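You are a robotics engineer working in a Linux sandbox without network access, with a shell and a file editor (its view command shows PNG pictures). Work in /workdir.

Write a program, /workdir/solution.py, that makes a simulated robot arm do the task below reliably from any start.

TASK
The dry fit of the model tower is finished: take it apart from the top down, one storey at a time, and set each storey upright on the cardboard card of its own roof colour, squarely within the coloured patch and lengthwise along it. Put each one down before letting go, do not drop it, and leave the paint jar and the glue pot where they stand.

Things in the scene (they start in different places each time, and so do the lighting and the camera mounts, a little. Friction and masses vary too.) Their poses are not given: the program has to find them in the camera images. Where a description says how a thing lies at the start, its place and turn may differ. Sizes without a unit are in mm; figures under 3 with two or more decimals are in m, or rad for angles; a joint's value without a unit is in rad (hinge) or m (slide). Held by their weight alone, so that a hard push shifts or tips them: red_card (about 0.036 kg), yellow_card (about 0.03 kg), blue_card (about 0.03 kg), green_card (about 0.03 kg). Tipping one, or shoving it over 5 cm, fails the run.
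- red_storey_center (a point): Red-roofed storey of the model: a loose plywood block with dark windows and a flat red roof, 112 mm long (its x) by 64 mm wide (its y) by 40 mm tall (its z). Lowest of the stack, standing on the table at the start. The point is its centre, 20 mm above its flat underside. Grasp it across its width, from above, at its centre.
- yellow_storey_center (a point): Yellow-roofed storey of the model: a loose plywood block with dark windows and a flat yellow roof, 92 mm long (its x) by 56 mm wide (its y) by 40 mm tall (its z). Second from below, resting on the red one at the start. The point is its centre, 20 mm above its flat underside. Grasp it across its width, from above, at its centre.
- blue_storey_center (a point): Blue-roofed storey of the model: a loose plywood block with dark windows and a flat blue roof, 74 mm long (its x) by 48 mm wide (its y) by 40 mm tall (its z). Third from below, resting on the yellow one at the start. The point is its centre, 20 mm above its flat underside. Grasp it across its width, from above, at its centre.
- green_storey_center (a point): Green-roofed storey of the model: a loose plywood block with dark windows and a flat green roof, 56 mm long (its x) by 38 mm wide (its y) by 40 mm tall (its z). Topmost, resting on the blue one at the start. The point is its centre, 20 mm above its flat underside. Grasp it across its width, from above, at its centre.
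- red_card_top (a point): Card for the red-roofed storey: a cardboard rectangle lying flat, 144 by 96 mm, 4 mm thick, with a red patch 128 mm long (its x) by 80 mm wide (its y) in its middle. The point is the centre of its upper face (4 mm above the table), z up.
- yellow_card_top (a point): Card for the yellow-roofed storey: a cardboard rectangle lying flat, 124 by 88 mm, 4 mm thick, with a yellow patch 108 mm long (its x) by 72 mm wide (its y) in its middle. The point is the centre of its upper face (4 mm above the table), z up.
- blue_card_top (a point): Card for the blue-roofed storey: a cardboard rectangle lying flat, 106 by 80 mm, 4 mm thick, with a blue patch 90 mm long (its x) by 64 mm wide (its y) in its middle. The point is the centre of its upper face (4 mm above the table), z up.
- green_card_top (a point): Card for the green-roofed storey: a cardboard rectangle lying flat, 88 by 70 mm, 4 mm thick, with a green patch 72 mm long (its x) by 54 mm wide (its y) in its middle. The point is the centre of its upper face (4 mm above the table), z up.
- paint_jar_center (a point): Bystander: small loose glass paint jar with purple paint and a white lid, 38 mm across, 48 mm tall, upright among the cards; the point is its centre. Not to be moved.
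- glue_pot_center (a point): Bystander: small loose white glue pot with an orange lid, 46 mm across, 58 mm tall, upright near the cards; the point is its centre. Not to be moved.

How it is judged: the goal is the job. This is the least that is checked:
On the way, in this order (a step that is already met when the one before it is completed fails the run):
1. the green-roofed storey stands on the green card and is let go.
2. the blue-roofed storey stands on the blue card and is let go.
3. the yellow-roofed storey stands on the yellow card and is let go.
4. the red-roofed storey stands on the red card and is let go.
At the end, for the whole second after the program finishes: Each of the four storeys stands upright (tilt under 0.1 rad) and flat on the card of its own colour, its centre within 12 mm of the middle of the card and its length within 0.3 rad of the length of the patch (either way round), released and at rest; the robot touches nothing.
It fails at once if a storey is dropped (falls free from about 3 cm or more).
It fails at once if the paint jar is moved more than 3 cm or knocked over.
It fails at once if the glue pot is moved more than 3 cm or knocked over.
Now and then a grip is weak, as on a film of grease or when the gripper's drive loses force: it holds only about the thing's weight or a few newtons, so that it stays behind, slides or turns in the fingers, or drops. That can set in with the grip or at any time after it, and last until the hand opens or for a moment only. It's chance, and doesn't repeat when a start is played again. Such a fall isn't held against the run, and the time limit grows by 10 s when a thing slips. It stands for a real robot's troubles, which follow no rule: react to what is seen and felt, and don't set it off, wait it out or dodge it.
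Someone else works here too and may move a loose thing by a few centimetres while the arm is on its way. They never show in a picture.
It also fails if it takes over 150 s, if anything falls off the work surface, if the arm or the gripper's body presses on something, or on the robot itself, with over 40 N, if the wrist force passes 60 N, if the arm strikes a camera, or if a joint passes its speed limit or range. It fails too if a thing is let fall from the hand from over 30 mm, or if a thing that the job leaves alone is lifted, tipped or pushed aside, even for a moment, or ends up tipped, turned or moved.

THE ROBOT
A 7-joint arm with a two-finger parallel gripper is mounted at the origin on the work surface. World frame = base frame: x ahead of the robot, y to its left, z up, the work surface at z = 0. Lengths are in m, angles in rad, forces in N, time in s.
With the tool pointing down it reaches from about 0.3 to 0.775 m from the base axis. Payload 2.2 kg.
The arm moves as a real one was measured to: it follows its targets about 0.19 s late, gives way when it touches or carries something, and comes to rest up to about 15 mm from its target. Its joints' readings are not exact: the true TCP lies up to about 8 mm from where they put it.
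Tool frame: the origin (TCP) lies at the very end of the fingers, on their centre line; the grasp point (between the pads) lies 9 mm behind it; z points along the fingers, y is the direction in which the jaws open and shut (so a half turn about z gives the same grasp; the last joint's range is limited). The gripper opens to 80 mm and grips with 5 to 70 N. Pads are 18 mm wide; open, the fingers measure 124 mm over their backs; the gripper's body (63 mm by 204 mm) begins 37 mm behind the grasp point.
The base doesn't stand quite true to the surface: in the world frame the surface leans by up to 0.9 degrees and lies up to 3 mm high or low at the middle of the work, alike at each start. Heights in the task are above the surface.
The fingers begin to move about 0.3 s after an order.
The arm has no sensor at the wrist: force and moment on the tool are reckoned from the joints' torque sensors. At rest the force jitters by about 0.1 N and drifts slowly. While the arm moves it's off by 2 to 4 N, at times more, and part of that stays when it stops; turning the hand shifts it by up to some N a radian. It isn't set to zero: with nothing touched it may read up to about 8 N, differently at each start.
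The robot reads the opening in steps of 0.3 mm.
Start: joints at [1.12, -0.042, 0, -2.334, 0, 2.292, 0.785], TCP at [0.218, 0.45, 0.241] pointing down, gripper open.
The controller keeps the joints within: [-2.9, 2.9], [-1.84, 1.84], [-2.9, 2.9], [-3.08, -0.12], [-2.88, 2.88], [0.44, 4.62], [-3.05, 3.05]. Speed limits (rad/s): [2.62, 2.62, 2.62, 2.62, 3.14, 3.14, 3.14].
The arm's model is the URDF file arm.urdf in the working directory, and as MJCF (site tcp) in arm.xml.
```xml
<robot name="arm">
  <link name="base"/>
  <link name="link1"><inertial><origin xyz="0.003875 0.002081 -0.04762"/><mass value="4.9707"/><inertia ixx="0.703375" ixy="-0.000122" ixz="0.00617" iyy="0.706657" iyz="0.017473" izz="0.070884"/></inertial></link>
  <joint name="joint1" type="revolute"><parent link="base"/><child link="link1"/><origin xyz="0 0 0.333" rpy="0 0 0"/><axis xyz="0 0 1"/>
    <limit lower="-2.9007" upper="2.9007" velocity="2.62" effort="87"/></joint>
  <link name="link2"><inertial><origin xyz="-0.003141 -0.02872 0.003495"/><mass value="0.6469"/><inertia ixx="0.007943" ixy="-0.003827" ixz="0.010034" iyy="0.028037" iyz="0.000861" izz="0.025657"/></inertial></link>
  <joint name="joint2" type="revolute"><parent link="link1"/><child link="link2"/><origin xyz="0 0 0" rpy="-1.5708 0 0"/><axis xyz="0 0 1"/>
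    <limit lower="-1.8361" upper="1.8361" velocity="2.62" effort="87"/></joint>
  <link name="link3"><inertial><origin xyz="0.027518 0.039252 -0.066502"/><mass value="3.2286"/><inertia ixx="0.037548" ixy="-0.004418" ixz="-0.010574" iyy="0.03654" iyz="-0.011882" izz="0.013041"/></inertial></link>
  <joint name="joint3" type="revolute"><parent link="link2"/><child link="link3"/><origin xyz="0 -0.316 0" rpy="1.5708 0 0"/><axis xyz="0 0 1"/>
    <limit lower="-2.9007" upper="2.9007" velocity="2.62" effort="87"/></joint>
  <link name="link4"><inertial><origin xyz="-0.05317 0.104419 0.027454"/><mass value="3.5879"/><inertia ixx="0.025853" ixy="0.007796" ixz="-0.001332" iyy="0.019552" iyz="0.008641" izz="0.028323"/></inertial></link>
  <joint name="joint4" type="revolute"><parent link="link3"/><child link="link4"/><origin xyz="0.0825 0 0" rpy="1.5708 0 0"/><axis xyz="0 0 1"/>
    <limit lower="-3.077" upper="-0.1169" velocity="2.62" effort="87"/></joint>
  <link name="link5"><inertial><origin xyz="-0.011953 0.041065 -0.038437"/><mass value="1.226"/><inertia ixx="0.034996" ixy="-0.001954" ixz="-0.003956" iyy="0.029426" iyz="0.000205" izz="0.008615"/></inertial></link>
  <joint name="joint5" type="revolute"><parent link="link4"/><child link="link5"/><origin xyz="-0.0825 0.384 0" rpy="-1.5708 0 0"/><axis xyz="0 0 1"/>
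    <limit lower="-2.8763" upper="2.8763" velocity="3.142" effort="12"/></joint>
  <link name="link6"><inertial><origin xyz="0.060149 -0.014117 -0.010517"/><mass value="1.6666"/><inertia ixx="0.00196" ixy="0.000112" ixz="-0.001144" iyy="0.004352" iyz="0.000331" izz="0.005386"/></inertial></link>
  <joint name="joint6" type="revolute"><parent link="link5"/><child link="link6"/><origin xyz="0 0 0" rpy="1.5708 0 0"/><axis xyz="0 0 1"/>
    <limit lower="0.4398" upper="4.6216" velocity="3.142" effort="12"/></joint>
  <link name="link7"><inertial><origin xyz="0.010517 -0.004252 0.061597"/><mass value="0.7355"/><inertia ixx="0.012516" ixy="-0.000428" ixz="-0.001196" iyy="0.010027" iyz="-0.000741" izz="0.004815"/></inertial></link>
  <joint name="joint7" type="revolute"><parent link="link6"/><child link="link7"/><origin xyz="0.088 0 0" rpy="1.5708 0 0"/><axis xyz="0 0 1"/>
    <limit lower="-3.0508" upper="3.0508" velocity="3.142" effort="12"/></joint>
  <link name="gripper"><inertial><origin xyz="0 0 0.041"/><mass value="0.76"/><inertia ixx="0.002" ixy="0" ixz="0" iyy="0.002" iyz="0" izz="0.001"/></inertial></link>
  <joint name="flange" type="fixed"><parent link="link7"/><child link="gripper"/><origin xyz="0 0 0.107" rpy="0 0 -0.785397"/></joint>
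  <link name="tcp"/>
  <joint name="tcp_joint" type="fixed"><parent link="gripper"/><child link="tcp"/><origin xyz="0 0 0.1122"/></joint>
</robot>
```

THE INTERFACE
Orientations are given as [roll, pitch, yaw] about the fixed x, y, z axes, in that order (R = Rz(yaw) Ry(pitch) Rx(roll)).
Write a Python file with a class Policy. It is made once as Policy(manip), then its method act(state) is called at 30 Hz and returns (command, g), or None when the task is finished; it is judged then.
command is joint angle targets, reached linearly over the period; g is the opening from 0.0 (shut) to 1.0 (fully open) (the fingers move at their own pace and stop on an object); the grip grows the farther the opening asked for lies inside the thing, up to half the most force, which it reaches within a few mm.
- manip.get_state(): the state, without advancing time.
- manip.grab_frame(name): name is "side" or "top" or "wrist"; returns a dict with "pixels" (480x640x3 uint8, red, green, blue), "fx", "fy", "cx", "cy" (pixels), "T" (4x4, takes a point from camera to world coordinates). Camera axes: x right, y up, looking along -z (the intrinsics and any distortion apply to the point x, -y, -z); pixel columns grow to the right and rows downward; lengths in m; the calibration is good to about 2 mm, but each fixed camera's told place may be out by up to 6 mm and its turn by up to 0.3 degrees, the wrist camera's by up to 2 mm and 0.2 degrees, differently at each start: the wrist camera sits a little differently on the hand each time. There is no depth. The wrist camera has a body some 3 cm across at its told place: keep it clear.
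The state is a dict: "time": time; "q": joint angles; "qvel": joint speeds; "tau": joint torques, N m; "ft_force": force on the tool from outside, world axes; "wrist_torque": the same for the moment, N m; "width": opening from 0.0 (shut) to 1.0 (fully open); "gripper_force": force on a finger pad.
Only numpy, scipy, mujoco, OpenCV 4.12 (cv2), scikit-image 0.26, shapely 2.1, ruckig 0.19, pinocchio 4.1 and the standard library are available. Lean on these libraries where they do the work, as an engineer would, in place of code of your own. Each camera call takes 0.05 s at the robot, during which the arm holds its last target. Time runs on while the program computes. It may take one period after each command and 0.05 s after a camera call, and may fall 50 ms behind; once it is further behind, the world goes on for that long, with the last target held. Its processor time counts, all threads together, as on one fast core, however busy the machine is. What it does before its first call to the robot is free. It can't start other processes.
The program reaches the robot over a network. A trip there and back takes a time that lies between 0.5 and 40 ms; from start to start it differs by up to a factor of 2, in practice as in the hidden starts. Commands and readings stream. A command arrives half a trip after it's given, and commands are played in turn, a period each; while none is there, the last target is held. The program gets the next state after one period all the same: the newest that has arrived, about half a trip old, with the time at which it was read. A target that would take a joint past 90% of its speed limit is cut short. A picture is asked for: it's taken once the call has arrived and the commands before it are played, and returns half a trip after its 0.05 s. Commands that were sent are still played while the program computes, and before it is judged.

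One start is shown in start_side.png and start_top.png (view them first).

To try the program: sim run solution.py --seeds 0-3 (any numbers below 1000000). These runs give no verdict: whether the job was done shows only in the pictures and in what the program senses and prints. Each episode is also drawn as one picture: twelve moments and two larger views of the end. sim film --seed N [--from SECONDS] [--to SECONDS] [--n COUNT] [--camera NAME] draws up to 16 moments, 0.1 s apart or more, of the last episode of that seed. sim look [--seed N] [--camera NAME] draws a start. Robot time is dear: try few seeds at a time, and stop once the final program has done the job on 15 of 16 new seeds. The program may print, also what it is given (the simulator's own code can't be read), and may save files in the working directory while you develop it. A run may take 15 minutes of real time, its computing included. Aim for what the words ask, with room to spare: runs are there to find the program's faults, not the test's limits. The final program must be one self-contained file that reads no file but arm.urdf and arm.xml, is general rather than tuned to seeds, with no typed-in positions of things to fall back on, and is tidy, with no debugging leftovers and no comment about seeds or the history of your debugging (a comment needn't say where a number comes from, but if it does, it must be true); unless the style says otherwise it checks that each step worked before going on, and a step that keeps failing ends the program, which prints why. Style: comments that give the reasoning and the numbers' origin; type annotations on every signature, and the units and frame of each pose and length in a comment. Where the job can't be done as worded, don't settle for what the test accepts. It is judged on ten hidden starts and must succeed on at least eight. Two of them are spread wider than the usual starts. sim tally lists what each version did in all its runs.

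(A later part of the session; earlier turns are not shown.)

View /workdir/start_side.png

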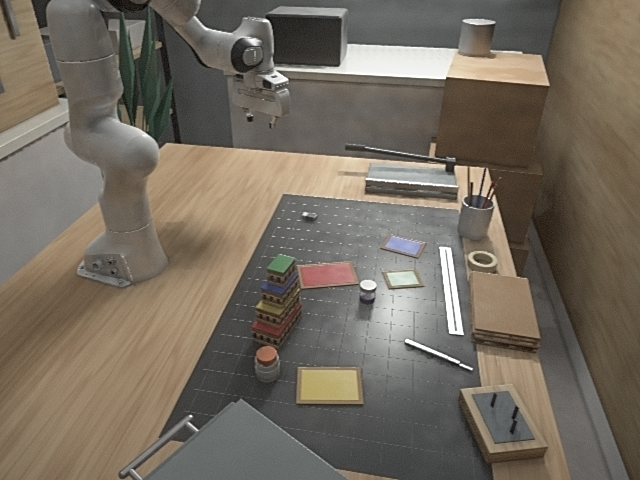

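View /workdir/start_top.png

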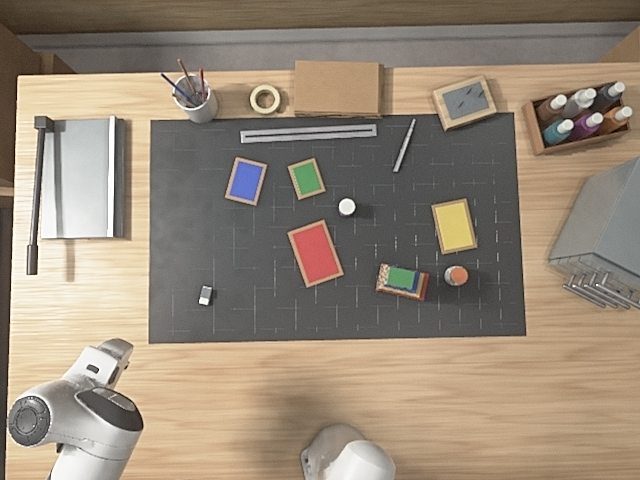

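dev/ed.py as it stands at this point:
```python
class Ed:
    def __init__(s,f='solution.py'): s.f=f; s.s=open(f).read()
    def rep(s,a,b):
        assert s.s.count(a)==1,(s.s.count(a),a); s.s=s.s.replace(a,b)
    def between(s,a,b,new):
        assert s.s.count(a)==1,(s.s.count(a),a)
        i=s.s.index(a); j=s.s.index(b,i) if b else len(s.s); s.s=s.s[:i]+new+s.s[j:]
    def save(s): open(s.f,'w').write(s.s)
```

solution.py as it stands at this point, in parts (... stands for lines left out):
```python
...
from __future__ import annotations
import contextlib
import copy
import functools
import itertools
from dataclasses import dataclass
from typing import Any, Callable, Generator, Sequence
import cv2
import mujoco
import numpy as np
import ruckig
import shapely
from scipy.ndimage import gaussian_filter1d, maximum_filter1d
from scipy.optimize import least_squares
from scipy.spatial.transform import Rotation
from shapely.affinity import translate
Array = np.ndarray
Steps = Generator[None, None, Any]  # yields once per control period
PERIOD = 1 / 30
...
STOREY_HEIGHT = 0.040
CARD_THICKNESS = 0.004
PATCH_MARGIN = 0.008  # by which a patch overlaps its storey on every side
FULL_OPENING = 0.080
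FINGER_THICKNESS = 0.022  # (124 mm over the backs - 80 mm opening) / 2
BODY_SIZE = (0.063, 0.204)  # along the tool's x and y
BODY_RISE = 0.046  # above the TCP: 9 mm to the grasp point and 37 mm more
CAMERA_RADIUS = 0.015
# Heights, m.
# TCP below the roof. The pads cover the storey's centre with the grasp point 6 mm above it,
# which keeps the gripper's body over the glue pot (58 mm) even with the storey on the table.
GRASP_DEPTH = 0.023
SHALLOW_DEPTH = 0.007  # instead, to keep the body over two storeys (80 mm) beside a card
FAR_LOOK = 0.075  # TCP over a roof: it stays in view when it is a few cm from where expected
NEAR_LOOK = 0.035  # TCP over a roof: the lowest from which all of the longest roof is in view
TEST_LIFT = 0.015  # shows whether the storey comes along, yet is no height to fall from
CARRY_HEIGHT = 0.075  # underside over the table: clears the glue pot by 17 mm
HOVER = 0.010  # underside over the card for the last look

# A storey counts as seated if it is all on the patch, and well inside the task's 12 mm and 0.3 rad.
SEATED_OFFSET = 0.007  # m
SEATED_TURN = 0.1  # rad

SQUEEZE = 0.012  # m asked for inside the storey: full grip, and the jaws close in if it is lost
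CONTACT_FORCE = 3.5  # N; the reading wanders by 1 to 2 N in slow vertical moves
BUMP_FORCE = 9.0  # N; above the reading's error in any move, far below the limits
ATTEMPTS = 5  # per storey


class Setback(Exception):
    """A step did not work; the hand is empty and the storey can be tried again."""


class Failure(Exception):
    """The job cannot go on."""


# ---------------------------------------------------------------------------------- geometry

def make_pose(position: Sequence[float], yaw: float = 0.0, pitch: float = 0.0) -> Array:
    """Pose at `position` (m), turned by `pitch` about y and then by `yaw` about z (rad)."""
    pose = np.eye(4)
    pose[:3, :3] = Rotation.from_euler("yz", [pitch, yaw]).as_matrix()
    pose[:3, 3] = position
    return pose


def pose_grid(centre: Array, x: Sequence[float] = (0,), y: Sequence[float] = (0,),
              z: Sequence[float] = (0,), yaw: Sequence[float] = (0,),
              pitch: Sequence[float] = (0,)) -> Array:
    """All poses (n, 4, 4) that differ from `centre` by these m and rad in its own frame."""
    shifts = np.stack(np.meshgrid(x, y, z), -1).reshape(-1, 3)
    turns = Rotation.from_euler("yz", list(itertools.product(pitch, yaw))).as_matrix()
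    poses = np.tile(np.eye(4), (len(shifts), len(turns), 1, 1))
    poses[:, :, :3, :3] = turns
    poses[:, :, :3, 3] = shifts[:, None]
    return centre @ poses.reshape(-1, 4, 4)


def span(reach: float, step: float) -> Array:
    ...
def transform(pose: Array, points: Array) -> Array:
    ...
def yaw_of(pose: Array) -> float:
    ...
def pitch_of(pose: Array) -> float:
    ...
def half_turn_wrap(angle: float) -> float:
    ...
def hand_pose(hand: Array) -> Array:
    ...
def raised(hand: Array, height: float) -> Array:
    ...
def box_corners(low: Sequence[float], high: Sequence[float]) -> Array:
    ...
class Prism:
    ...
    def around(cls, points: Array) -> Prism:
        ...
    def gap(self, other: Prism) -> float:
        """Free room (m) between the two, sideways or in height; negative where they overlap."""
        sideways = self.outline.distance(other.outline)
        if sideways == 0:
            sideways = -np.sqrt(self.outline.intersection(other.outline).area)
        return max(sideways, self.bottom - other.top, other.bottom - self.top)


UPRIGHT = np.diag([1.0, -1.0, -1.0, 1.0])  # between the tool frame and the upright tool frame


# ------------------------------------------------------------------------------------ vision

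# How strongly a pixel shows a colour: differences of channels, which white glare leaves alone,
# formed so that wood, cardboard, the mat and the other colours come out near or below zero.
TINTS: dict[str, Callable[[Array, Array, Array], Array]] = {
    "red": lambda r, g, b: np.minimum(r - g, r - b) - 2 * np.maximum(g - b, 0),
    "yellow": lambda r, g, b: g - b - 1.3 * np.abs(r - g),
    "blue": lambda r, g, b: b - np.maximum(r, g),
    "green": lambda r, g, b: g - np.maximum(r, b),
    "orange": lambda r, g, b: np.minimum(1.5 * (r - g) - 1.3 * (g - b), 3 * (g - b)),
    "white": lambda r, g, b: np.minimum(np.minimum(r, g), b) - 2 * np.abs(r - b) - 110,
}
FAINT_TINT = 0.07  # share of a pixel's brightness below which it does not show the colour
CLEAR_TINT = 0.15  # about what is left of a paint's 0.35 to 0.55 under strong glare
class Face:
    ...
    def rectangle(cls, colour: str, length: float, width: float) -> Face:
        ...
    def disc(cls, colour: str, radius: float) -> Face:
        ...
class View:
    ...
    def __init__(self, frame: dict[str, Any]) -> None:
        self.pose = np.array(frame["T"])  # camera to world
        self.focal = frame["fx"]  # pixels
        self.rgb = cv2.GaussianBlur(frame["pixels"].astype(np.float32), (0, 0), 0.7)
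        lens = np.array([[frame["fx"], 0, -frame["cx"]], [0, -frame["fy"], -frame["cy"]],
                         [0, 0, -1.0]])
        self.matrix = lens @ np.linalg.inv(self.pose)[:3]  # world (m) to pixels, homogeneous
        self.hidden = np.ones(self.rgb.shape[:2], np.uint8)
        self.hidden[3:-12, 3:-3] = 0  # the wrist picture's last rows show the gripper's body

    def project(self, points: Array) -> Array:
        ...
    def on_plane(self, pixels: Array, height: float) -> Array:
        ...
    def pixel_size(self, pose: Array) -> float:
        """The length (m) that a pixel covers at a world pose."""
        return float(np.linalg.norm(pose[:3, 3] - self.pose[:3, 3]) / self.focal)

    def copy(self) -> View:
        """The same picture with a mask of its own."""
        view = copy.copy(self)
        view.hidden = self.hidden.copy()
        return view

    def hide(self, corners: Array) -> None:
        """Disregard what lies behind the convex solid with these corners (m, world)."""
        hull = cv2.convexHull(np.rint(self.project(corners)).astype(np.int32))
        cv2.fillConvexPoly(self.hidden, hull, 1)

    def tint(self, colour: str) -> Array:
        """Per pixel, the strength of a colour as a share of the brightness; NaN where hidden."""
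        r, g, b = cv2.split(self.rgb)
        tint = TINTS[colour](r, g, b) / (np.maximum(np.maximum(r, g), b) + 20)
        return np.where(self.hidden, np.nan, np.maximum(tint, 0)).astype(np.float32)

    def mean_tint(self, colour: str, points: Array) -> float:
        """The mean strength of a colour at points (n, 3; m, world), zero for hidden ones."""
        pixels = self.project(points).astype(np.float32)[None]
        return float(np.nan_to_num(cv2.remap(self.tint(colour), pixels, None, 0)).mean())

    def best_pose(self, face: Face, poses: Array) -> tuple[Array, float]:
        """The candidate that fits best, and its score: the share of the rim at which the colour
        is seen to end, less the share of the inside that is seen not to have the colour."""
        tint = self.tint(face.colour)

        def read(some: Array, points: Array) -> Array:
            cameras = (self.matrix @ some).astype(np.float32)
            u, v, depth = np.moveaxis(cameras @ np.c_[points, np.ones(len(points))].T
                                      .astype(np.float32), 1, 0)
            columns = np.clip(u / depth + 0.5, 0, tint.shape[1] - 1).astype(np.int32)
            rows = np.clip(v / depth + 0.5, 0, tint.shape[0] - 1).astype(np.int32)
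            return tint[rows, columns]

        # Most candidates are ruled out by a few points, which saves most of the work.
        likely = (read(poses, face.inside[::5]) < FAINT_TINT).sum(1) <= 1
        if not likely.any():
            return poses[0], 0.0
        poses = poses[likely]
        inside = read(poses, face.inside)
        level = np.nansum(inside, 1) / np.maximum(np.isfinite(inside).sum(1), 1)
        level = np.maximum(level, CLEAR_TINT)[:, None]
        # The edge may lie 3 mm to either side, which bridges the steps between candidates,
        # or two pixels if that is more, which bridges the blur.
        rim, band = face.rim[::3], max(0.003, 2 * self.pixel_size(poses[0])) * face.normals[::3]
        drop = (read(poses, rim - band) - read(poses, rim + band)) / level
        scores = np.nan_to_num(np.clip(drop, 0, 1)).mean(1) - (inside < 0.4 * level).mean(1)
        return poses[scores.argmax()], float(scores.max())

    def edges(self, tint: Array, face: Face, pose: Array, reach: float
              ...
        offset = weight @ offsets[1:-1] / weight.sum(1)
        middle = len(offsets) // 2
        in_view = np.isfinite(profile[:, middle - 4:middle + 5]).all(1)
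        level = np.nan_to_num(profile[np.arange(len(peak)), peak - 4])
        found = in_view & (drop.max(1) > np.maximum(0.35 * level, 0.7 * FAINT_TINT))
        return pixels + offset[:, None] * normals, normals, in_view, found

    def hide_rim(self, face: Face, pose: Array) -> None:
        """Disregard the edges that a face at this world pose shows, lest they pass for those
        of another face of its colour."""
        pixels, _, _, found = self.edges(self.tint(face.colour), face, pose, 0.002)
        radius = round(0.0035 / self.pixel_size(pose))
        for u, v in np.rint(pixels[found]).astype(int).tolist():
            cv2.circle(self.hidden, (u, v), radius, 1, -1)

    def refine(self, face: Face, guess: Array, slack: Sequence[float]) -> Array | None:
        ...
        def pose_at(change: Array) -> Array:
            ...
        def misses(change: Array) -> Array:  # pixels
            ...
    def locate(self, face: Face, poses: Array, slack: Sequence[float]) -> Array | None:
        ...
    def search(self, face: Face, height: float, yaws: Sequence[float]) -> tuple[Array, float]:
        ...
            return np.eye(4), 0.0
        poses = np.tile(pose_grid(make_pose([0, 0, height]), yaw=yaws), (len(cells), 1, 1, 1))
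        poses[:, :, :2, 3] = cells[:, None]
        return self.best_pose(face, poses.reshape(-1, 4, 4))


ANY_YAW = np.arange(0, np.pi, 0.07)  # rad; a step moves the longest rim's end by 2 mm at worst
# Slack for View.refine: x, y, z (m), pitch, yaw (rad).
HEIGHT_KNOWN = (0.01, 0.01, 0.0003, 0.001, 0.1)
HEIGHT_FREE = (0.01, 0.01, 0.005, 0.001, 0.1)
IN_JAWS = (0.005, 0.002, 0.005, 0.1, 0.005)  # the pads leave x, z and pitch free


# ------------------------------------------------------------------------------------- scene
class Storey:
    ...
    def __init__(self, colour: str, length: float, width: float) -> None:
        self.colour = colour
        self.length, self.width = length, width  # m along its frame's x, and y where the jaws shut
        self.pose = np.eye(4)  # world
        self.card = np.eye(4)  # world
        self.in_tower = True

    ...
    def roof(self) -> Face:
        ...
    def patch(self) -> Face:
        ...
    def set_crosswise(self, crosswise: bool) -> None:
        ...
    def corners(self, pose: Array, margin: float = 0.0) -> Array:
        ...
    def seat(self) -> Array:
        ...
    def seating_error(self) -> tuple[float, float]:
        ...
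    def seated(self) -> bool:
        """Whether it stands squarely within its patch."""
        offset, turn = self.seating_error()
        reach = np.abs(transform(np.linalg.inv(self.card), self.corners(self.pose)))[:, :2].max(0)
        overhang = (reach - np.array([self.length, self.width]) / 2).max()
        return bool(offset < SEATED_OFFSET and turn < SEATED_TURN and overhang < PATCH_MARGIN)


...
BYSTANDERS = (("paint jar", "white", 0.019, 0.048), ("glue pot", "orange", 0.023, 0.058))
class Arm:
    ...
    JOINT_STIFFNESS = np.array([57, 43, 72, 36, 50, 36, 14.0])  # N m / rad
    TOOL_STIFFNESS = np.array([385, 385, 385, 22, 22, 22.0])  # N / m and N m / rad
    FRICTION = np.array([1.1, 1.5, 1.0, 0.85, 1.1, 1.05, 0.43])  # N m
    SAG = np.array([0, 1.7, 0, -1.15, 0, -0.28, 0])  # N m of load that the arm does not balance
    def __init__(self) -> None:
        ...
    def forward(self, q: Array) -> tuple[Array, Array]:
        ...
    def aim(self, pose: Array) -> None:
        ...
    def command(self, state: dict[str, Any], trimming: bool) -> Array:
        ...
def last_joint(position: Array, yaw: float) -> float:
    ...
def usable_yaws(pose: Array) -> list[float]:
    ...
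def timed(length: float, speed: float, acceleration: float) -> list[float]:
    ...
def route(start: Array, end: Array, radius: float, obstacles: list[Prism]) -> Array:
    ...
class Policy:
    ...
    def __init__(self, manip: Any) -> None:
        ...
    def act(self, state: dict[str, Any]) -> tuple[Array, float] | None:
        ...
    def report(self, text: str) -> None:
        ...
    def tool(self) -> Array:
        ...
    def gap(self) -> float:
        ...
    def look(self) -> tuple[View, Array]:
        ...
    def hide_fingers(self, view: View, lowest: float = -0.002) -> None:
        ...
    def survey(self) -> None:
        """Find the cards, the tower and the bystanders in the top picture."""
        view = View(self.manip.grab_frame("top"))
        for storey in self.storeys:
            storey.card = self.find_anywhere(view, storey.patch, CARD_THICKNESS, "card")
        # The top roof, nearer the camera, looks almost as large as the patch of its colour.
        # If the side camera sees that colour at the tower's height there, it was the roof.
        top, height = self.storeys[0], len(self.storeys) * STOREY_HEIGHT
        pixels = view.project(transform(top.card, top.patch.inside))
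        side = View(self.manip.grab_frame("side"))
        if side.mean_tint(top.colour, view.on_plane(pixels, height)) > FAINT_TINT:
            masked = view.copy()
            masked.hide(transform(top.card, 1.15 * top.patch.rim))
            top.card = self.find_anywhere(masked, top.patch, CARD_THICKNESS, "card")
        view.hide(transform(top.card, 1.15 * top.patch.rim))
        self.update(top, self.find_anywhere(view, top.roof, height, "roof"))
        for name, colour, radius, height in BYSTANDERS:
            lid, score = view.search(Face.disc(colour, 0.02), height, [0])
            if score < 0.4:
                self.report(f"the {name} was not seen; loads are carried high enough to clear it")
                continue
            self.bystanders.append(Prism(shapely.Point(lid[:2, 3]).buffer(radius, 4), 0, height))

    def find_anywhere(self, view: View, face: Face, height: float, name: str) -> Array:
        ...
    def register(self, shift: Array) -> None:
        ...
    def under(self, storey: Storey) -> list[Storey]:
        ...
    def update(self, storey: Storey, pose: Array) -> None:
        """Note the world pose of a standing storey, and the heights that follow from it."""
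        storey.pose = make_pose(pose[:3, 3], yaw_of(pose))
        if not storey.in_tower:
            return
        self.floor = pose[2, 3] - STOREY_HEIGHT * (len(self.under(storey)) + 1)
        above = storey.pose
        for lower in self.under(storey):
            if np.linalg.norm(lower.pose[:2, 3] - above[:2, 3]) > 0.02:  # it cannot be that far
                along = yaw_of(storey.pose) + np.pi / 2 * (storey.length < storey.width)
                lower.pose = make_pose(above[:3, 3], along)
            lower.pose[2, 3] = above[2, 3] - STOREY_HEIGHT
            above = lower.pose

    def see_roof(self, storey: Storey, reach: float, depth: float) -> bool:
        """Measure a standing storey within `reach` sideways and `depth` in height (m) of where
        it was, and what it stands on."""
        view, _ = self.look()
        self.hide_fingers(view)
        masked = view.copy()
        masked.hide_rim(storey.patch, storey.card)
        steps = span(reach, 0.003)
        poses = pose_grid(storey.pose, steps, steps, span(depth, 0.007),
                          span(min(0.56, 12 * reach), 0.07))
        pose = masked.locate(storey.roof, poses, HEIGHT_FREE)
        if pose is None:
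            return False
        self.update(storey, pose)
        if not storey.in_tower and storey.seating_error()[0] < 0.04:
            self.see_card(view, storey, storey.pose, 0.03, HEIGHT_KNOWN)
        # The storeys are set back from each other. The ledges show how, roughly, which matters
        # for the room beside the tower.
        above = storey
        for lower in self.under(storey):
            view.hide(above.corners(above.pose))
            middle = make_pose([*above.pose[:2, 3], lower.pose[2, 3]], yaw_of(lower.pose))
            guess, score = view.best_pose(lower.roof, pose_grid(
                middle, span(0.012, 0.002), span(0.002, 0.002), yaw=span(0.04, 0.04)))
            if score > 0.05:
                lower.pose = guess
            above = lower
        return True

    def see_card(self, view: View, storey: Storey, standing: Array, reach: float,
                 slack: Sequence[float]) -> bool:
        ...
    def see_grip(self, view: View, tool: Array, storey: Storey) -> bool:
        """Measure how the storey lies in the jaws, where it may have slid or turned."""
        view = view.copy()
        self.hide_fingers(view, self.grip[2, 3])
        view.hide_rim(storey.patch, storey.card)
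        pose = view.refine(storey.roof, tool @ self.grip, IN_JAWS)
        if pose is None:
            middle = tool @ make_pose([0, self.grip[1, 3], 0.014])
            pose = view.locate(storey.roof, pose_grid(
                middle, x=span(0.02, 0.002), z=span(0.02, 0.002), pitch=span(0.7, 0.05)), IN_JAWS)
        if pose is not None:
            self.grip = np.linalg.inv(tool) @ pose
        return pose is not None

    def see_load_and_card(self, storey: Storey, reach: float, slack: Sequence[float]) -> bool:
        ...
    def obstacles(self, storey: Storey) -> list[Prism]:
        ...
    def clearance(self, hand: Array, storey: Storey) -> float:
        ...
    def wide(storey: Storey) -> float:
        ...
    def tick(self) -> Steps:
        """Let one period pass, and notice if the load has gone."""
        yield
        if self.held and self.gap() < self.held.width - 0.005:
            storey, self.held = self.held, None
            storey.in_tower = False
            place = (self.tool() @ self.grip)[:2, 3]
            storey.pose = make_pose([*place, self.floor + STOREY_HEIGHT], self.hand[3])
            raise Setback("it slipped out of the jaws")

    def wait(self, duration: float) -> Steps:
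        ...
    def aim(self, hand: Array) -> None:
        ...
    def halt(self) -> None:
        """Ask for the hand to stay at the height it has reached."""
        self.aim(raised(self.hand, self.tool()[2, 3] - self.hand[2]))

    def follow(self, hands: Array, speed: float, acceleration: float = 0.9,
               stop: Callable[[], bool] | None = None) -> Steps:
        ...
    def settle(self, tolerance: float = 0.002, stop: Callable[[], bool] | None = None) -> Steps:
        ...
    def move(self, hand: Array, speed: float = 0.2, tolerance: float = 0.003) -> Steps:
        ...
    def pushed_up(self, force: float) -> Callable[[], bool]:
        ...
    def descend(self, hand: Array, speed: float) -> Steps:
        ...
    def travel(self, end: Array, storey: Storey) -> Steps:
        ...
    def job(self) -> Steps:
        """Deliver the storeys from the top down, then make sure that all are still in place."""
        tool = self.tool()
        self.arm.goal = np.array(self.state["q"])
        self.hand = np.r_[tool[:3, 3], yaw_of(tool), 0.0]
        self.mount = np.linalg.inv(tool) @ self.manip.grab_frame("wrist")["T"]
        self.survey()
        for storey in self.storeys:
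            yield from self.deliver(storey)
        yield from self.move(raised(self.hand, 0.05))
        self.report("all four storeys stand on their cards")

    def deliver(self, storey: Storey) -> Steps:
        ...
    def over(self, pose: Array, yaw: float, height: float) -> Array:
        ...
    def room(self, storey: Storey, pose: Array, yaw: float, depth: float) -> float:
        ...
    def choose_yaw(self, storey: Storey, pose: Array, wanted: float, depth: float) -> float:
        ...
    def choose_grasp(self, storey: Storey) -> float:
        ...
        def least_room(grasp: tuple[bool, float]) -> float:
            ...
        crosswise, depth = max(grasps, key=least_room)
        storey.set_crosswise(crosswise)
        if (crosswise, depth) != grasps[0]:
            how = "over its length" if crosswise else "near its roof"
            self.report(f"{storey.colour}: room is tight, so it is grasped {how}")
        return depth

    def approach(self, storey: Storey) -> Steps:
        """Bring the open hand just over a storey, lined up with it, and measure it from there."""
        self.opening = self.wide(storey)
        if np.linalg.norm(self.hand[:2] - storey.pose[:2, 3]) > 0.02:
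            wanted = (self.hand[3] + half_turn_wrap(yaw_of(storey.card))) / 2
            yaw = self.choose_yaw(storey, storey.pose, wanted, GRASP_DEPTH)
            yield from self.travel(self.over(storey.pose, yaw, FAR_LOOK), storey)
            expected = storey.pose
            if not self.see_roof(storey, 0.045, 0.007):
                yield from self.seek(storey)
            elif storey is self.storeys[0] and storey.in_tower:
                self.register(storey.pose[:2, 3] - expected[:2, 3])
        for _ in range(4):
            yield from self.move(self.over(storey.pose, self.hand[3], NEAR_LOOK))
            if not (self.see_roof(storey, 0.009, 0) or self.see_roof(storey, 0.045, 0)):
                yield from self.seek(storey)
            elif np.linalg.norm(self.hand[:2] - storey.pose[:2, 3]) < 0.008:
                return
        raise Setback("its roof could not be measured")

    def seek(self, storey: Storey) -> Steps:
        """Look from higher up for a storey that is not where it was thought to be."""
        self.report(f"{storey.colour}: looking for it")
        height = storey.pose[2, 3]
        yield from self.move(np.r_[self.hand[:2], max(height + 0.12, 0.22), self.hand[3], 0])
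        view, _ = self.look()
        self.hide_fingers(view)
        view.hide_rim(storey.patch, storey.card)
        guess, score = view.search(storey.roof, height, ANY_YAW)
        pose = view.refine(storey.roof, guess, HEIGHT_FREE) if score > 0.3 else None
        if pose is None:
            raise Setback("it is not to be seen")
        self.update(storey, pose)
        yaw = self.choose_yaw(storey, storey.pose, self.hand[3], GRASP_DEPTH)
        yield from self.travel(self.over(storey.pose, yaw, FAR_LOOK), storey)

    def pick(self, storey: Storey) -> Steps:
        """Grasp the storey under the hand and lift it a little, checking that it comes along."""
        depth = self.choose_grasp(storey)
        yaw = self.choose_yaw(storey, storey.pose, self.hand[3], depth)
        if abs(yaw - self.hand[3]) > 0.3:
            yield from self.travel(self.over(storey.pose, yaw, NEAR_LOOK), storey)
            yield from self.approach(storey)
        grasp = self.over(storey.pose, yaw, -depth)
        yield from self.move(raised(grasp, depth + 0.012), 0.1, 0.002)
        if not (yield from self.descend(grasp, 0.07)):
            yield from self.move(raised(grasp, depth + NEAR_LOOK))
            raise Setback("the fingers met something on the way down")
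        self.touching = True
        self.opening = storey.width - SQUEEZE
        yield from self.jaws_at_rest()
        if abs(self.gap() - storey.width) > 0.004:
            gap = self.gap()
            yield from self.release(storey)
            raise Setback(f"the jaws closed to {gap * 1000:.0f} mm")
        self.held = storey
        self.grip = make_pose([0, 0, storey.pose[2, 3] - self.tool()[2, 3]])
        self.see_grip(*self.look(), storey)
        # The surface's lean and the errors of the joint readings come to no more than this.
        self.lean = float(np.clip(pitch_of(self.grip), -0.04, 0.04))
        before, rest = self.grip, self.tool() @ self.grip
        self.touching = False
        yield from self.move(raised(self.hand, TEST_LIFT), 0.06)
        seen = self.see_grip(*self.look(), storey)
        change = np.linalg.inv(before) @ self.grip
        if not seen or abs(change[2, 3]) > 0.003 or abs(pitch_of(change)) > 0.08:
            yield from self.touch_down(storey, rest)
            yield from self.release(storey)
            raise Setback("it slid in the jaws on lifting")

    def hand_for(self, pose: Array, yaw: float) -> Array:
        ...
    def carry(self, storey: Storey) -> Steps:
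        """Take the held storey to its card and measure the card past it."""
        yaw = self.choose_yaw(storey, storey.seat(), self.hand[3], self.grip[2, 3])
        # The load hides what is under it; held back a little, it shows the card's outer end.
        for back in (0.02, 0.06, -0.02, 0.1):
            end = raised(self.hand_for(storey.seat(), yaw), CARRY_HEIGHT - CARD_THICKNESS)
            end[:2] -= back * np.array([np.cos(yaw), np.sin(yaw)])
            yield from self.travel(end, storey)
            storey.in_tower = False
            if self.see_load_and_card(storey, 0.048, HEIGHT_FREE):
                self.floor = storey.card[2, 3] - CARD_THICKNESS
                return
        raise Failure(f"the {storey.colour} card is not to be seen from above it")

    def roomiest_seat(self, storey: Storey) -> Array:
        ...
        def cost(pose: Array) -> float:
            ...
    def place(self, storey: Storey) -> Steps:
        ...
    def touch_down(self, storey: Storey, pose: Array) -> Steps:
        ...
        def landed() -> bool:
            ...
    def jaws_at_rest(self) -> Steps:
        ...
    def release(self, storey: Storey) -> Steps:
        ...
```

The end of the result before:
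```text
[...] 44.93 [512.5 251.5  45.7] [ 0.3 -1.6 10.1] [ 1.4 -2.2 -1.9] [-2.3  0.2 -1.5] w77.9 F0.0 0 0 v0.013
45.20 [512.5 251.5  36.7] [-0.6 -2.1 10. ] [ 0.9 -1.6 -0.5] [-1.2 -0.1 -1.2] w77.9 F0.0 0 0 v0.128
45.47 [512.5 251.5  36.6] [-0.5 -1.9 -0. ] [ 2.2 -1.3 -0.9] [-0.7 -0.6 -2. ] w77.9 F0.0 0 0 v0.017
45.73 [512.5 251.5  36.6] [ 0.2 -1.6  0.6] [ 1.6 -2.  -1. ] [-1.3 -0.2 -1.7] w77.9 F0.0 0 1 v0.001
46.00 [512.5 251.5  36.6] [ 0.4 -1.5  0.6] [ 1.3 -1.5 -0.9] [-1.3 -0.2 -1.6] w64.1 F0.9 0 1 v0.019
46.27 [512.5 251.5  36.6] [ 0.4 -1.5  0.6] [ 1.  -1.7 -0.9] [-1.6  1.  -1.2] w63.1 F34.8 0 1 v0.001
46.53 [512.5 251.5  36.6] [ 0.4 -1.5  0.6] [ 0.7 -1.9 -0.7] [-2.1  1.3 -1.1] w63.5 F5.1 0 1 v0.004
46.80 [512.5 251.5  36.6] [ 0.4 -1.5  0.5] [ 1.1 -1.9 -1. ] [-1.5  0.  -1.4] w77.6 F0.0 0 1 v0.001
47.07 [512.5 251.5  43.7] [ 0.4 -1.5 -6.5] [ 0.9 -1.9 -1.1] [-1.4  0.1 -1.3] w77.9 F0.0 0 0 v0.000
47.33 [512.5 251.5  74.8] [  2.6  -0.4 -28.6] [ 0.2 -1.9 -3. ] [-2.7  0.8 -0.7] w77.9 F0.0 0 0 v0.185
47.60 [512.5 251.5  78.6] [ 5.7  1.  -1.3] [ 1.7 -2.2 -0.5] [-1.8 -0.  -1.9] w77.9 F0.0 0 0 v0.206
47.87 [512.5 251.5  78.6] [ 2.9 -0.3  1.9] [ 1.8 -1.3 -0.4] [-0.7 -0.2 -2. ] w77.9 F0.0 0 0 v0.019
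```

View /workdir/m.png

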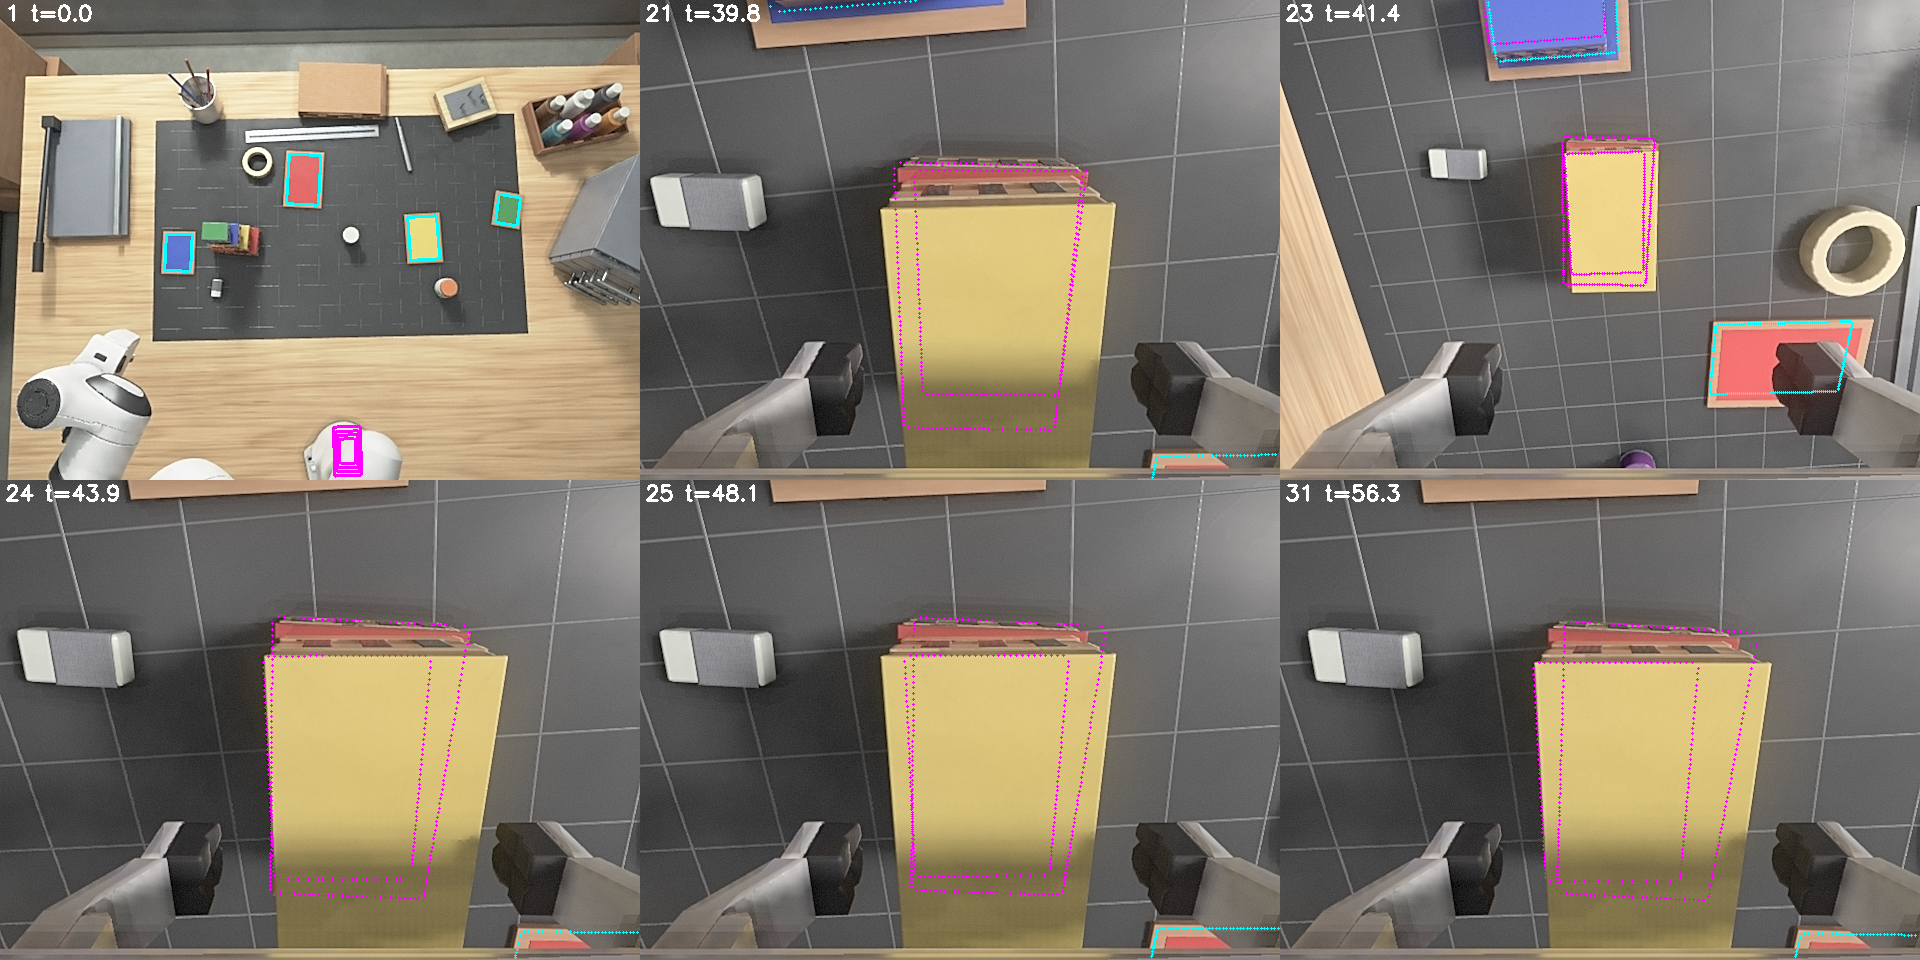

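```bash
cd /workdir; python - <<'EOF'
import sys; sys.path.insert(0,'dev')
from ed import Ed
e=Ed()
e.between('def make_pose','def pose_grid','''def make_pose(position: Sequence[float], yaw: float = 0.0, pitch: float = 0.0,
              roll: float = 0.0) -> Array:
    """Pose at `position` (m), turned about the fixed x, y and z by roll, pitch and yaw (rad)."""
    pose = np.eye(4)
    pose[:3, :3] = Rotation.from_euler("xyz", [roll, pitch, yaw]).as_matrix()
    pose[:3, 3] = position
    return pose


''')
e.rep('''              pitch: Sequence[float] = (0,)) -> Array:''','''              pitch: Sequence[float] = (0,), roll: Sequence[float] = (0,)) -> Array:''')
e.rep('''Rotation.from_euler("yz", list(itertools.product(pitch, yaw)))''','''Rotation.from_euler("xyz", list(itertools.product(roll, pitch, yaw)))''')
e.rep('''gripper's body

    def project''','''gripper's body
        self.backdrop = np.zeros_like(self.hidden)  # where an edge may be lost against its colour

    def project''')
e.rep('''        """The same picture with a mask of its own."""
        view = copy.copy(self)
        view.hidden = self.hidden.copy()
''','''        """The same picture with masks of its own."""
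        view = copy.copy(self)
        view.hidden, view.backdrop = self.hidden.copy(), self.backdrop.copy()
''')
e.between('    def hide(self, corners','    def tint(self','''    def silhouette(self, corners: Array) -> Array:
        """Mask of the pixels that the convex solid with these corners (m, world) covers."""
        hull = cv2.convexHull(np.rint(self.project(corners)).astype(np.int32))
        return cv2.fillConvexPoly(np.zeros_like(self.hidden), hull, 1)

    def hide(self, corners: Array) -> None:
        """Disregard what lies behind the convex solid with these corners (m, world)."""
        self.hidden |= self.silhouette(corners)

''')
e.between('    def mean_tint','    def best_pose','')
e.between('    def hide_rim(self','ANY_YAW =','''    def discount(self, patch: Face, pose: Array) -> None:
        """Allow for a patch at this world pose behind a roof of the same colour: its edges must
        not pass for the roof's, and the roof's cannot be seen against it."""
        pixels, _, _, found = self.edges(self.tint(patch.colour), patch, pose, 0.002)
        radius = round(0.0035 / self.pixel_size(pose))
        for u, v in np.rint(pixels[found]).astype(int).tolist():
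            cv2.circle(self.hidden, (u, v), radius, 1, -1)
        self.backdrop |= self.silhouette(transform(pose, patch.rim + 0.002 * patch.normals))

    def refine(self, face: Face, guess: Array, slack: Sequence[float]) -> Array | None:
        """Fit a rectangle's pose to its edges; None unless they bear it out. `slack` is how far
        x, y, z (m), yaw, pitch and roll (rad) in the frame of `guess` may plausibly be off."""
        tint = self.tint(face.colour)

        def pose_at(change: Array) -> Array:
            step = change * slack
            return guess @ make_pose(step[:3], *step[3:])

        def misses(change: Array) -> Array:  # pixels
            rim = self.project(transform(pose_at(change), face.rim))
            return ((rim - pixels) * normals).sum(1)

        change = np.zeros(6)
        for reach in (0.005, 0.003, 0.002):
            pixels, normals, in_view, found = self.edges(tint, face, pose_at(change), reach)
            if found.sum() < 10:
                return None
            change = least_squares(lambda c: np.r_[misses(c)[found], c], change, loss="soft_l1",
                                   f_scale=0.5, max_nfev=10, ftol=1e-3).x
        agree = found & (np.abs(misses(change)) < 2)
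        excused = cv2.remap(self.backdrop, pixels.astype(np.float32)[None], None, 0)[0] > 0
        at_end = face.normals[:, 0] != 0
        # An end fixes x and a side fixes y; and nearly all edges that should show must show,
        # or a rectangle of the wrong size would fit into a corner.
        if (min(agree[at_end].sum(), agree[~at_end].sum()) < 4
                or agree.sum() < 0.75 * (agree | in_view & ~excused).sum()):
            return None
        return pose_at(change)

    def locate(self, face: Face, poses: Array, slack: Sequence[float]) -> Array | None:
        """World pose of a rectangle: the best of the candidates, fitted to its edges."""
        guess, score = self.best_pose(face, poses)
        return self.refine(face, guess, slack) if score > 0.1 else None

    def search(self, face: Face, height: float, yaws: Sequence[float]) -> tuple[Array, float]:
        """Best world pose and score of a level face at z = `height`, anywhere in reach."""
        rows, columns = np.nonzero(self.tint(face.colour) > FAINT_TINT)
        points = self.on_plane(np.c_[columns, rows], height)
        cells = np.unique(np.rint(points[:, :2] / 0.003) @ [1, 1j]) * 0.003  # x + iy
        # The arm reaches from 0.3 to 0.775 m; this leaves out the clutter beyond.
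        cells = cells[(np.abs(np.abs(cells) - 0.54) < 0.28) & (cells.real > 0.1)]
        if not len(cells):
            return np.eye(4), 0.0
        poses = np.tile(pose_grid(make_pose([0, 0, height]), yaw=yaws), (len(cells), 1, 1, 1))
        poses[:, :, 0, 3], poses[:, :, 1, 3] = cells.real[:, None], cells.imag[:, None]
        return self.best_pose(face, poses.reshape(-1, 4, 4))

    def quadrilaterals(self, face: Face) -> list[Array]:
        """World poses, at any height and tilt, that would give a rectangle the outline of one
        of the four-cornered blobs of its colour."""
        x, y, _ = face.rim.max(0)
        model = np.array([[x, y, 0], [-x, y, 0], [-x, -y, 0], [x, -y, 0]])
        blobs = (self.tint(face.colour) > CLEAR_TINT).astype(np.uint8)
        poses = []
        for contour in cv2.findContours(blobs, cv2.RETR_EXTERNAL, cv2.CHAIN_APPROX_SIMPLE)[0]:
            if cv2.contourArea(contour) < 300 or len(hull := cv2.convexHull(contour, False, True)) < 4:
                continue
            corners = cv2.approxPolyN(hull.astype(np.float32), 4).reshape(-1, 2).astype(float)
            for first in (0, 1):  # either pair of edges may be the ends
                _, turns, shifts, _ = cv2.solvePnPGeneric(
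                    model, np.roll(corners, first, 0), self.lens, None, flags=cv2.SOLVEPNP_IPPE)
                for turn, shift in zip(turns, shifts):
                    pose = make_pose(shift.ravel())
                    pose[:3, :3] = cv2.Rodrigues(turn)[0]
                    poses.append(self.pose @ UPRIGHT @ pose)
        return [pose for pose in poses if np.isfinite(pose).all()]


''')
e.between('        lens = np.array','        self.hidden = np.ones','''        self.lens = np.array([[frame["fx"], 0, frame["cx"]], [0, frame["fy"], frame["cy"]],
                              [0, 0, 1.0]])
        # World (m) to homogeneous pixels; the lens takes the camera's x, -y and -z.
        self.matrix = self.lens @ (UPRIGHT @ np.linalg.inv(self.pose))[:3]
''')
e.rep('''        self.focal = frame["fx"]  # pixels
''','')
e.rep('/ self.focal)','/ self.lens[0, 0])')
e.rep("# between the tool frame and the upright tool frame","# reverses a frame's y and z")
e.between('# Slack for View.refine','\n\n# ----','''# Slack for View.refine: x, y, z (m), yaw, pitch, roll (rad).
HEIGHT_KNOWN = (0.01, 0.01, 0.0003, 0.1, 0.001, 0.001)
HEIGHT_FREE = (0.01, 0.01, 0.005, 0.1, 0.001, 0.001)
TILT_FREE = (0.01, 0.01, 0.01, 0.1, 0.05, 0.05)
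IN_JAWS = (0.005, 0.002, 0.005, 0.005, 0.1, 0.001)  # the pads leave x, z and pitch free
''')
e.rep('''        self.in_tower = True
''','''        self.in_tower = True  # not yet taken off it
        self.lost = False  # it fell from the jaws and has not been found yet
        self.fallen = False  # it lies as it fell, perhaps tilted
''')
e.rep('''        return bool(offset < SEATED_OFFSET and turn < SEATED_TURN and overhang < PATCH_MARGIN)''',
'''        rise = abs(self.pose[2, 3] - self.seat()[2, 3])
        return bool(offset < SEATED_OFFSET and turn < SEATED_TURN and overhang < PATCH_MARGIN
                    and rise < STOREY_HEIGHT / 2)''')
e.between('        pixels = view.project(transform(top.card','            masked = view.copy()\n            masked.hide(transform(top.card','''        spot = view.on_plane(view.project(transform(top.card, top.patch.rim)), height)
        side = View(self.manip.grab_frame("side"))
        if (side.tint(top.colour)[side.silhouette(spot) > 0] > FAINT_TINT).sum() > 40:
''')
e.rep('''        storey.pose = make_pose(pose[:3, 3], yaw_of(pose))
        if not storey.in_tower:''','''        storey.pose = pose if storey.fallen else make_pose(pose[:3, 3], yaw_of(pose))
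        if not storey.in_tower:''')
e.rep('masked.hide_rim(','masked.discount(')
e.rep('''        view.hide_rim(storey.patch, storey.card)
        pose = view.refine''','''        view.discount(storey.patch, storey.card)
        pose = view.refine''')
e.rep('masked.locate(storey.roof, poses, HEIGHT_FREE)','masked.locate(storey.roof, poses, TILT_FREE if storey.fallen else HEIGHT_FREE)')
e.rep('''            storey.in_tower = False
            place =''','''            storey.in_tower, storey.lost, storey.fallen = False, True, True
            place =''')
e.rep('''        """Ask for the hand to stay at the height it has reached."""
        self.aim(raised(self.hand, self.tool()[2, 3] - self.hand[2]))''','''        """Ask for the hand to stay where it has got to, bearing lightly on what it has met."""
        self.aim(raised(np.r_[self.tool()[:3, 3], self.hand[3:]], -0.001))''')
e.between('    def approach(self','    def pick(self','''    def approach(self, storey: Storey) -> Steps:
        """Bring the open hand just over a storey, lined up with it, and measure it from there."""
        self.opening = self.wide(storey)
        if storey.lost:
            yield from self.seek(storey)
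        elif np.linalg.norm(self.hand[:2] - storey.pose[:2, 3]) > 0.02:
            wanted = (self.hand[3] + half_turn_wrap(yaw_of(storey.card))) / 2
            yaw = self.choose_yaw(storey, storey.pose, wanted, GRASP_DEPTH)
            yield from self.travel(self.over(storey.pose, yaw, FAR_LOOK), storey)
            expected = storey.pose
            if not self.see_roof(storey, 0.045, 0.007):
                yield from self.seek(storey)
            elif storey is self.storeys[0] and storey.in_tower:
                self.register(storey.pose[:2, 3] - expected[:2, 3])
        for _ in range(3):
            near = self.over(storey.pose, self.hand[3], NEAR_LOOK)
            while self.clearance(near, storey) < 0 and near[2] < storey.pose[2, 3] + FAR_LOOK:
                near = raised(near, 0.01)
            yield from self.move(near)
            if not (self.see_roof(storey, 0.009, 0) or self.see_roof(storey, 0.045, 0.007)):
                yield from self.seek(storey)
            elif np.linalg.norm(self.hand[:2] - storey.pose[:2, 3]) < 0.008:
                return
        raise Setback("its roof could not be measured")

    def spot_roof(self, storey: Storey) -> bool:
        """Find a storey that stands roughly upright anywhere in the wrist camera's view."""
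        view, _ = self.look()
        self.hide_fingers(view)
        view.discount(storey.patch, storey.card)
        guesses = [view.best_pose(storey.roof, pose[None])
                   for pose in view.quadrilaterals(storey.roof)]
        # A roof that runs into its patch in the picture has no outline of its own; and the
        # storey may have come down on others as well as on the table.
        for level in range(1, len(self.storeys) - self.storeys.index(storey) + 1):
            guesses.append(view.search(storey.roof, self.floor + level * STOREY_HEIGHT, ANY_YAW))
        for guess, score in sorted(guesses, key=lambda guess: -guess[1]):
            pose = view.refine(storey.roof, guess, TILT_FREE) if score > 0.2 else None
            if (pose is not None and pose[2, 2] > np.cos(0.7)
                    and 0.025 < pose[2, 3] - self.floor < 0.18):
                self.update(storey, pose)
                return True
        return False

    def seek(self, storey: Storey) -> Steps:
        """Look from high up, and from several sides, for a storey that is not where expected."""
        self.report(f"{storey.colour}: looking for it")
        middle = np.r_[storey.pose[:2, 3], self.floor + SEEK_HEIGHT, self.hand[3], 0]
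        inward = -middle[:2] / np.linalg.norm(middle[:2])
        aside = np.array([-inward[1], inward[0]])
        yield from self.follow(np.r_[self.hand[:2], middle[2:]], 0.3)
        for shift in (0 * inward, 0.08 * inward, 0.08 * aside, -0.08 * aside):
            yield from self.move(middle + np.r_[shift, 0, 0, 0], 0.3, 0.005)
            if self.spot_roof(storey):
                storey.lost = False
                yaw = self.choose_yaw(storey, storey.pose, self.hand[3], GRASP_DEPTH)
                yield from self.travel(self.over(storey.pose, yaw, FAR_LOOK), storey)
                self.see_roof(storey, 0.015, 0.007)
                return
        raise Failure(f"the {storey.colour} storey is not to be seen with its roof up")

''')
e.rep('''TEST_LIFT =''','''SEEK_HEIGHT = 0.24  # TCP over the table: the view then spans about 0.3 by 0.5 m of it
TEST_LIFT =''')
e.rep('''        self.held = storey
''','''        self.held, storey.fallen = storey, False
''')
e.rep('''        yield from self.move(raised(self.hand, 0.05))
''','''        for storey in reversed(self.storeys[:-1]):
            if self.state["time"] < LAST_CHECK:
                yield from self.deliver(storey)
        yield from self.move(raised(self.hand, 0.05))
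''')
e.rep('''ATTEMPTS = 5  # per storey
''','''ATTEMPTS = 5  # per storey
LAST_CHECK = 125.0  # s; a second look begun later could not be acted on within the 150 s
''')
e.save()
EOF
cat > dev/replay.py <<'EOF'
import sys,pickle,time,numpy as np
sys.path.insert(0,'/workdir')
from solution import *
np.set_printoptions(precision=1,suppress=True,linewidth=200)
class M:
    def grab_frame(s,n): return s.f
def load(rec): return pickle.load(open(f'/workdir/dev/rec/{rec}.pkl','rb'))
def at(fr,i):
    m=M();P=Policy(m);f=m.f=fr[i];P.state=f['state'];P.mount=f['mount'];P.grip=f['grip'].copy()
    for s,(p,c) in zip(P.storeys,f['poses']): s.pose,s.card=p.copy(),c.copy()
    P.floor=f.get('floor',.004)
    for s,d in zip(P.storeys,f.get('flags',[])): s.__dict__.update(d)
    return P
def show(p): return f"{p[:3,3]*1000} yaw {yaw_of(p):.3f} tilt {np.arccos(p[2,2].clip(-1,1)):.3f}"
EOF
python - <<'EOF'
import sys; sys.path.insert(0,'/workdir/dev')
from replay import *
log,fr=load('2182730')
for i,k in ((23,2),(27,2),(30,2),(21,2),(17,2),(16,1),(36,2),(9,0),(10,1)):
    P=at(fr,i);s=P.storeys[k];s.in_tower=False;s.fallen=True;t=time.time();ok=P.spot_roof(s);print(i,ok,show(s.pose),round(time.time()-t,2))
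    v,_=P.look();P.hide_fingers(v);print('   ',[(show(p),round(v.best_pose(s.roof,p[None])[1],2)) for p in v.quadrilaterals(s.roof)][:4])
for rec in('2182730','2183768'):
    log,fr=load(rec);P=at(fr,4);v=View(fr[1]);g=P.storeys[0];side=View(fr[2]);g.pose=fr[3]['poses'][0][0];g.card=fr[3]['poses'][0][1]
    q=make_pose(v.on_plane(v.project(g.pose[None,:3,3]),.004)[0],yaw_of(g.pose))
    for c in(g.card,q):
        spot=v.on_plane(v.project(transform(c,g.patch.rim)),.16);print((side.tint('green')[side.silhouette(spot)>0]>FAINT_TINT).sum())
# replay all ordinary looks with the stricter acceptance
import re
for rec in('2168317','2168351','2183768'):
    log,fr=load(rec);o=[]
    for l in open(f'/workdir/dev/rec/{rec}.txt'):
        w=l.split();i=int(w[1][1:])
        if w[2] not in('roof','grip','card') or (rec=='2183768' and 4<i<11):continue
        P=at(fr,i);name=w[3] if w[2]!='grip' else fr[i]['held'];s=[x for x in P.storeys if x.colour==name][0]
        if w[2]=='roof': s.in_tower=s.seating_error()[0]>.05;ok=P.see_roof(s,.045,.007);r=show(s.pose)+(' err %.1f %.3f'%(s.seating_error()[0]*1000,s.seating_error()[1]) if not s.in_tower else '')
        elif w[2]=='grip': ok=P.see_grip(*P.look(),s);r=show(P.grip)
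        else: continue
        if not ok or 'err' in r: print(rec,i,w[2],name,ok,r)
EOF
```

```text
23 True [520.7 256.3  83.9] yaw 1.508 tilt 0.025 0.65
    [('[524.1 281.9 161.8] yaw 3.072 tilt 1.976', 0.4), ('[514.8 282.5 161.5] yaw 3.072 tilt 1.905', 0.44), ('[521.1 252.7  69. ] yaw -1.630 tilt 3.042', 0.82), ('[521.2 256.2  69.4] yaw -1.624 tilt 2.635', 0.79)]
27 True [514.5 256.7  83.9] yaw 1.519 tilt 0.025 1.01
    [('[506.7 279.8 162. ] yaw 3.078 tilt 1.889', 0.44), ('[516.1 279.5 163. ] yaw 3.079 tilt 1.994', 0.41), ('[515.2 253.7  68.6] yaw -1.624 tilt 3.042', 0.81), ('[515.1 256.5  68.9] yaw -1.602 tilt 2.705', 0.81)]
30 True [514.6 256.7  83.8] yaw 1.519 tilt 0.026 0.73
    [('[515.4 253.4  69. ] yaw -1.626 tilt 3.052', 0.84), ('[515.2 256.6  69.4] yaw -1.592 tilt 2.669', 0.82), ('[515.6 280.1 162.4] yaw -0.066 tilt 2.002', 0.4), ('[506.2 280.7 162.2] yaw -0.067 tilt 1.880', 0.43)]
21 True [518.8 258.1  82.6] yaw 1.512 tilt 0.037 3.63
    [('[528.8 280.1  97.7] yaw 3.017 tilt 2.082', 0.05), ('[508.6 281.6  96.9] yaw 3.011 tilt 1.892', 0.05), ('[519.1 258.4  80.4] yaw -1.625 tilt 3.028', 0.78), ('[519.8 284.   83.6] yaw -1.575 tilt 1.757', 0.2)]
17 True [520.6 257.6  83.4] yaw 1.475 tilt 0.020 0.17
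    [('[525.7 283.  138.2] yaw 3.020 tilt 2.007', 0.32), ('[513.3 284.2 137.5] yaw 3.019 tilt 1.880', 0.32), ('[520.8 255.   75.7] yaw -1.668 tilt 3.090', 0.97), ('[521.3 263.   76.3] yaw -1.644 tilt 2.386', 0.72)]
16 True [490.9 395.7  45.6] yaw -0.025 tilt 0.008 0.19
    [('[507.5 399.   60.3] yaw 3.105 tilt 2.958', 0.74), ('[513.5 399.8  60.5] yaw -3.093 tilt 2.420', 0.0), ('[526.7 395.7  98.3] yaw -1.625 tilt 2.053', 0.2), ('[527.1 408.3  98.2] yaw -1.627 tilt 1.893', 0.0)]
36 True [ 511.9 -216.6   49.7] yaw 0.046 tilt 0.029 0.41
    [('[ 511.9 -216.    48.3] yaw -3.097 tilt 3.076', 0.88), ('[ 525.8 -214.8   49.8] yaw -3.067 tilt 2.175', 0.47), ('[ 537.1 -218.8   89. ] yaw -1.577 tilt 2.053', 0.29), ('[ 537.7 -202.6   90.3] yaw -1.579 tilt 1.853', 0.21)]
9 True [ 575.2 -433.1   52.9] yaw 2.960 tilt 0.030 0.14
    [('[ 596.9 -433.7   73.2] yaw 2.826 tilt 2.653', 0.72), ('[ 597.5 -431.8   73. ] yaw 3.141 tilt 2.511', 0.7), ('[ 612.2 -436.3  108.1] yaw -1.779 tilt 2.053', 0.4), ('[ 613.4 -428.9  107.3] yaw -1.780 tilt 1.891', 0.44)]
10 True [520.4 265.7 123.5] yaw 1.501 tilt 0.033 0.73
    [('[522.8 289.4 176.2] yaw 3.045 tilt 2.084', 0.52), ('[513.9 290.  175.6] yaw 3.043 tilt 1.944', 0.46), ('[520.2 267.7 130. ] yaw -1.637 tilt 3.085', 0.88), ('[520.4 274.6 130.9] yaw -1.612 tilt 2.290', 0.72)]
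0
93
0
320
2168317 8 roof green True [440.4 -20.5  48.7] yaw -0.027 tilt 0.000 err 2.0 0.022
2168317 15 roof blue True [571.1 334.9  49.3] yaw 2.905 tilt 0.000 err 3.3 0.011
2168317 22 roof yellow True [428.2 180.6  47.9] yaw 2.770 tilt 0.000 err 1.9 0.015
2168317 29 roof red True [658.4  35.4  51.3] yaw 0.213 tilt 0.000 err 1.3 0.021
2168351 8 roof green True [ 576.3 -434.9   52.5] yaw 2.965 tilt 0.000 err 1.8 0.005
2168351 15 roof blue True [492.4 394.1  45. ] yaw 0.029 tilt 0.000 err 4.1 0.055
2168351 22 roof yellow True [ 510.8 -217.7   49.2] yaw 0.040 tilt 0.000 err 2.2 0.001
2168351 29 roof red True [669.1  78.2  48.5] yaw 3.074 tilt 0.000 err 2.5 0.008
2183768 17 roof blue True [ 520.7 -290.5   48.7] yaw 0.114 tilt 0.000 err 1.6 0.003
2183768 24 roof yellow True [555.  177.3  46. ] yaw 0.369 tilt 0.000 err 2.2 0.007
2183768 31 roof red True [521.7 389.1  44.5] yaw 0.290 tilt 0.000 err 3.1 0.011
```

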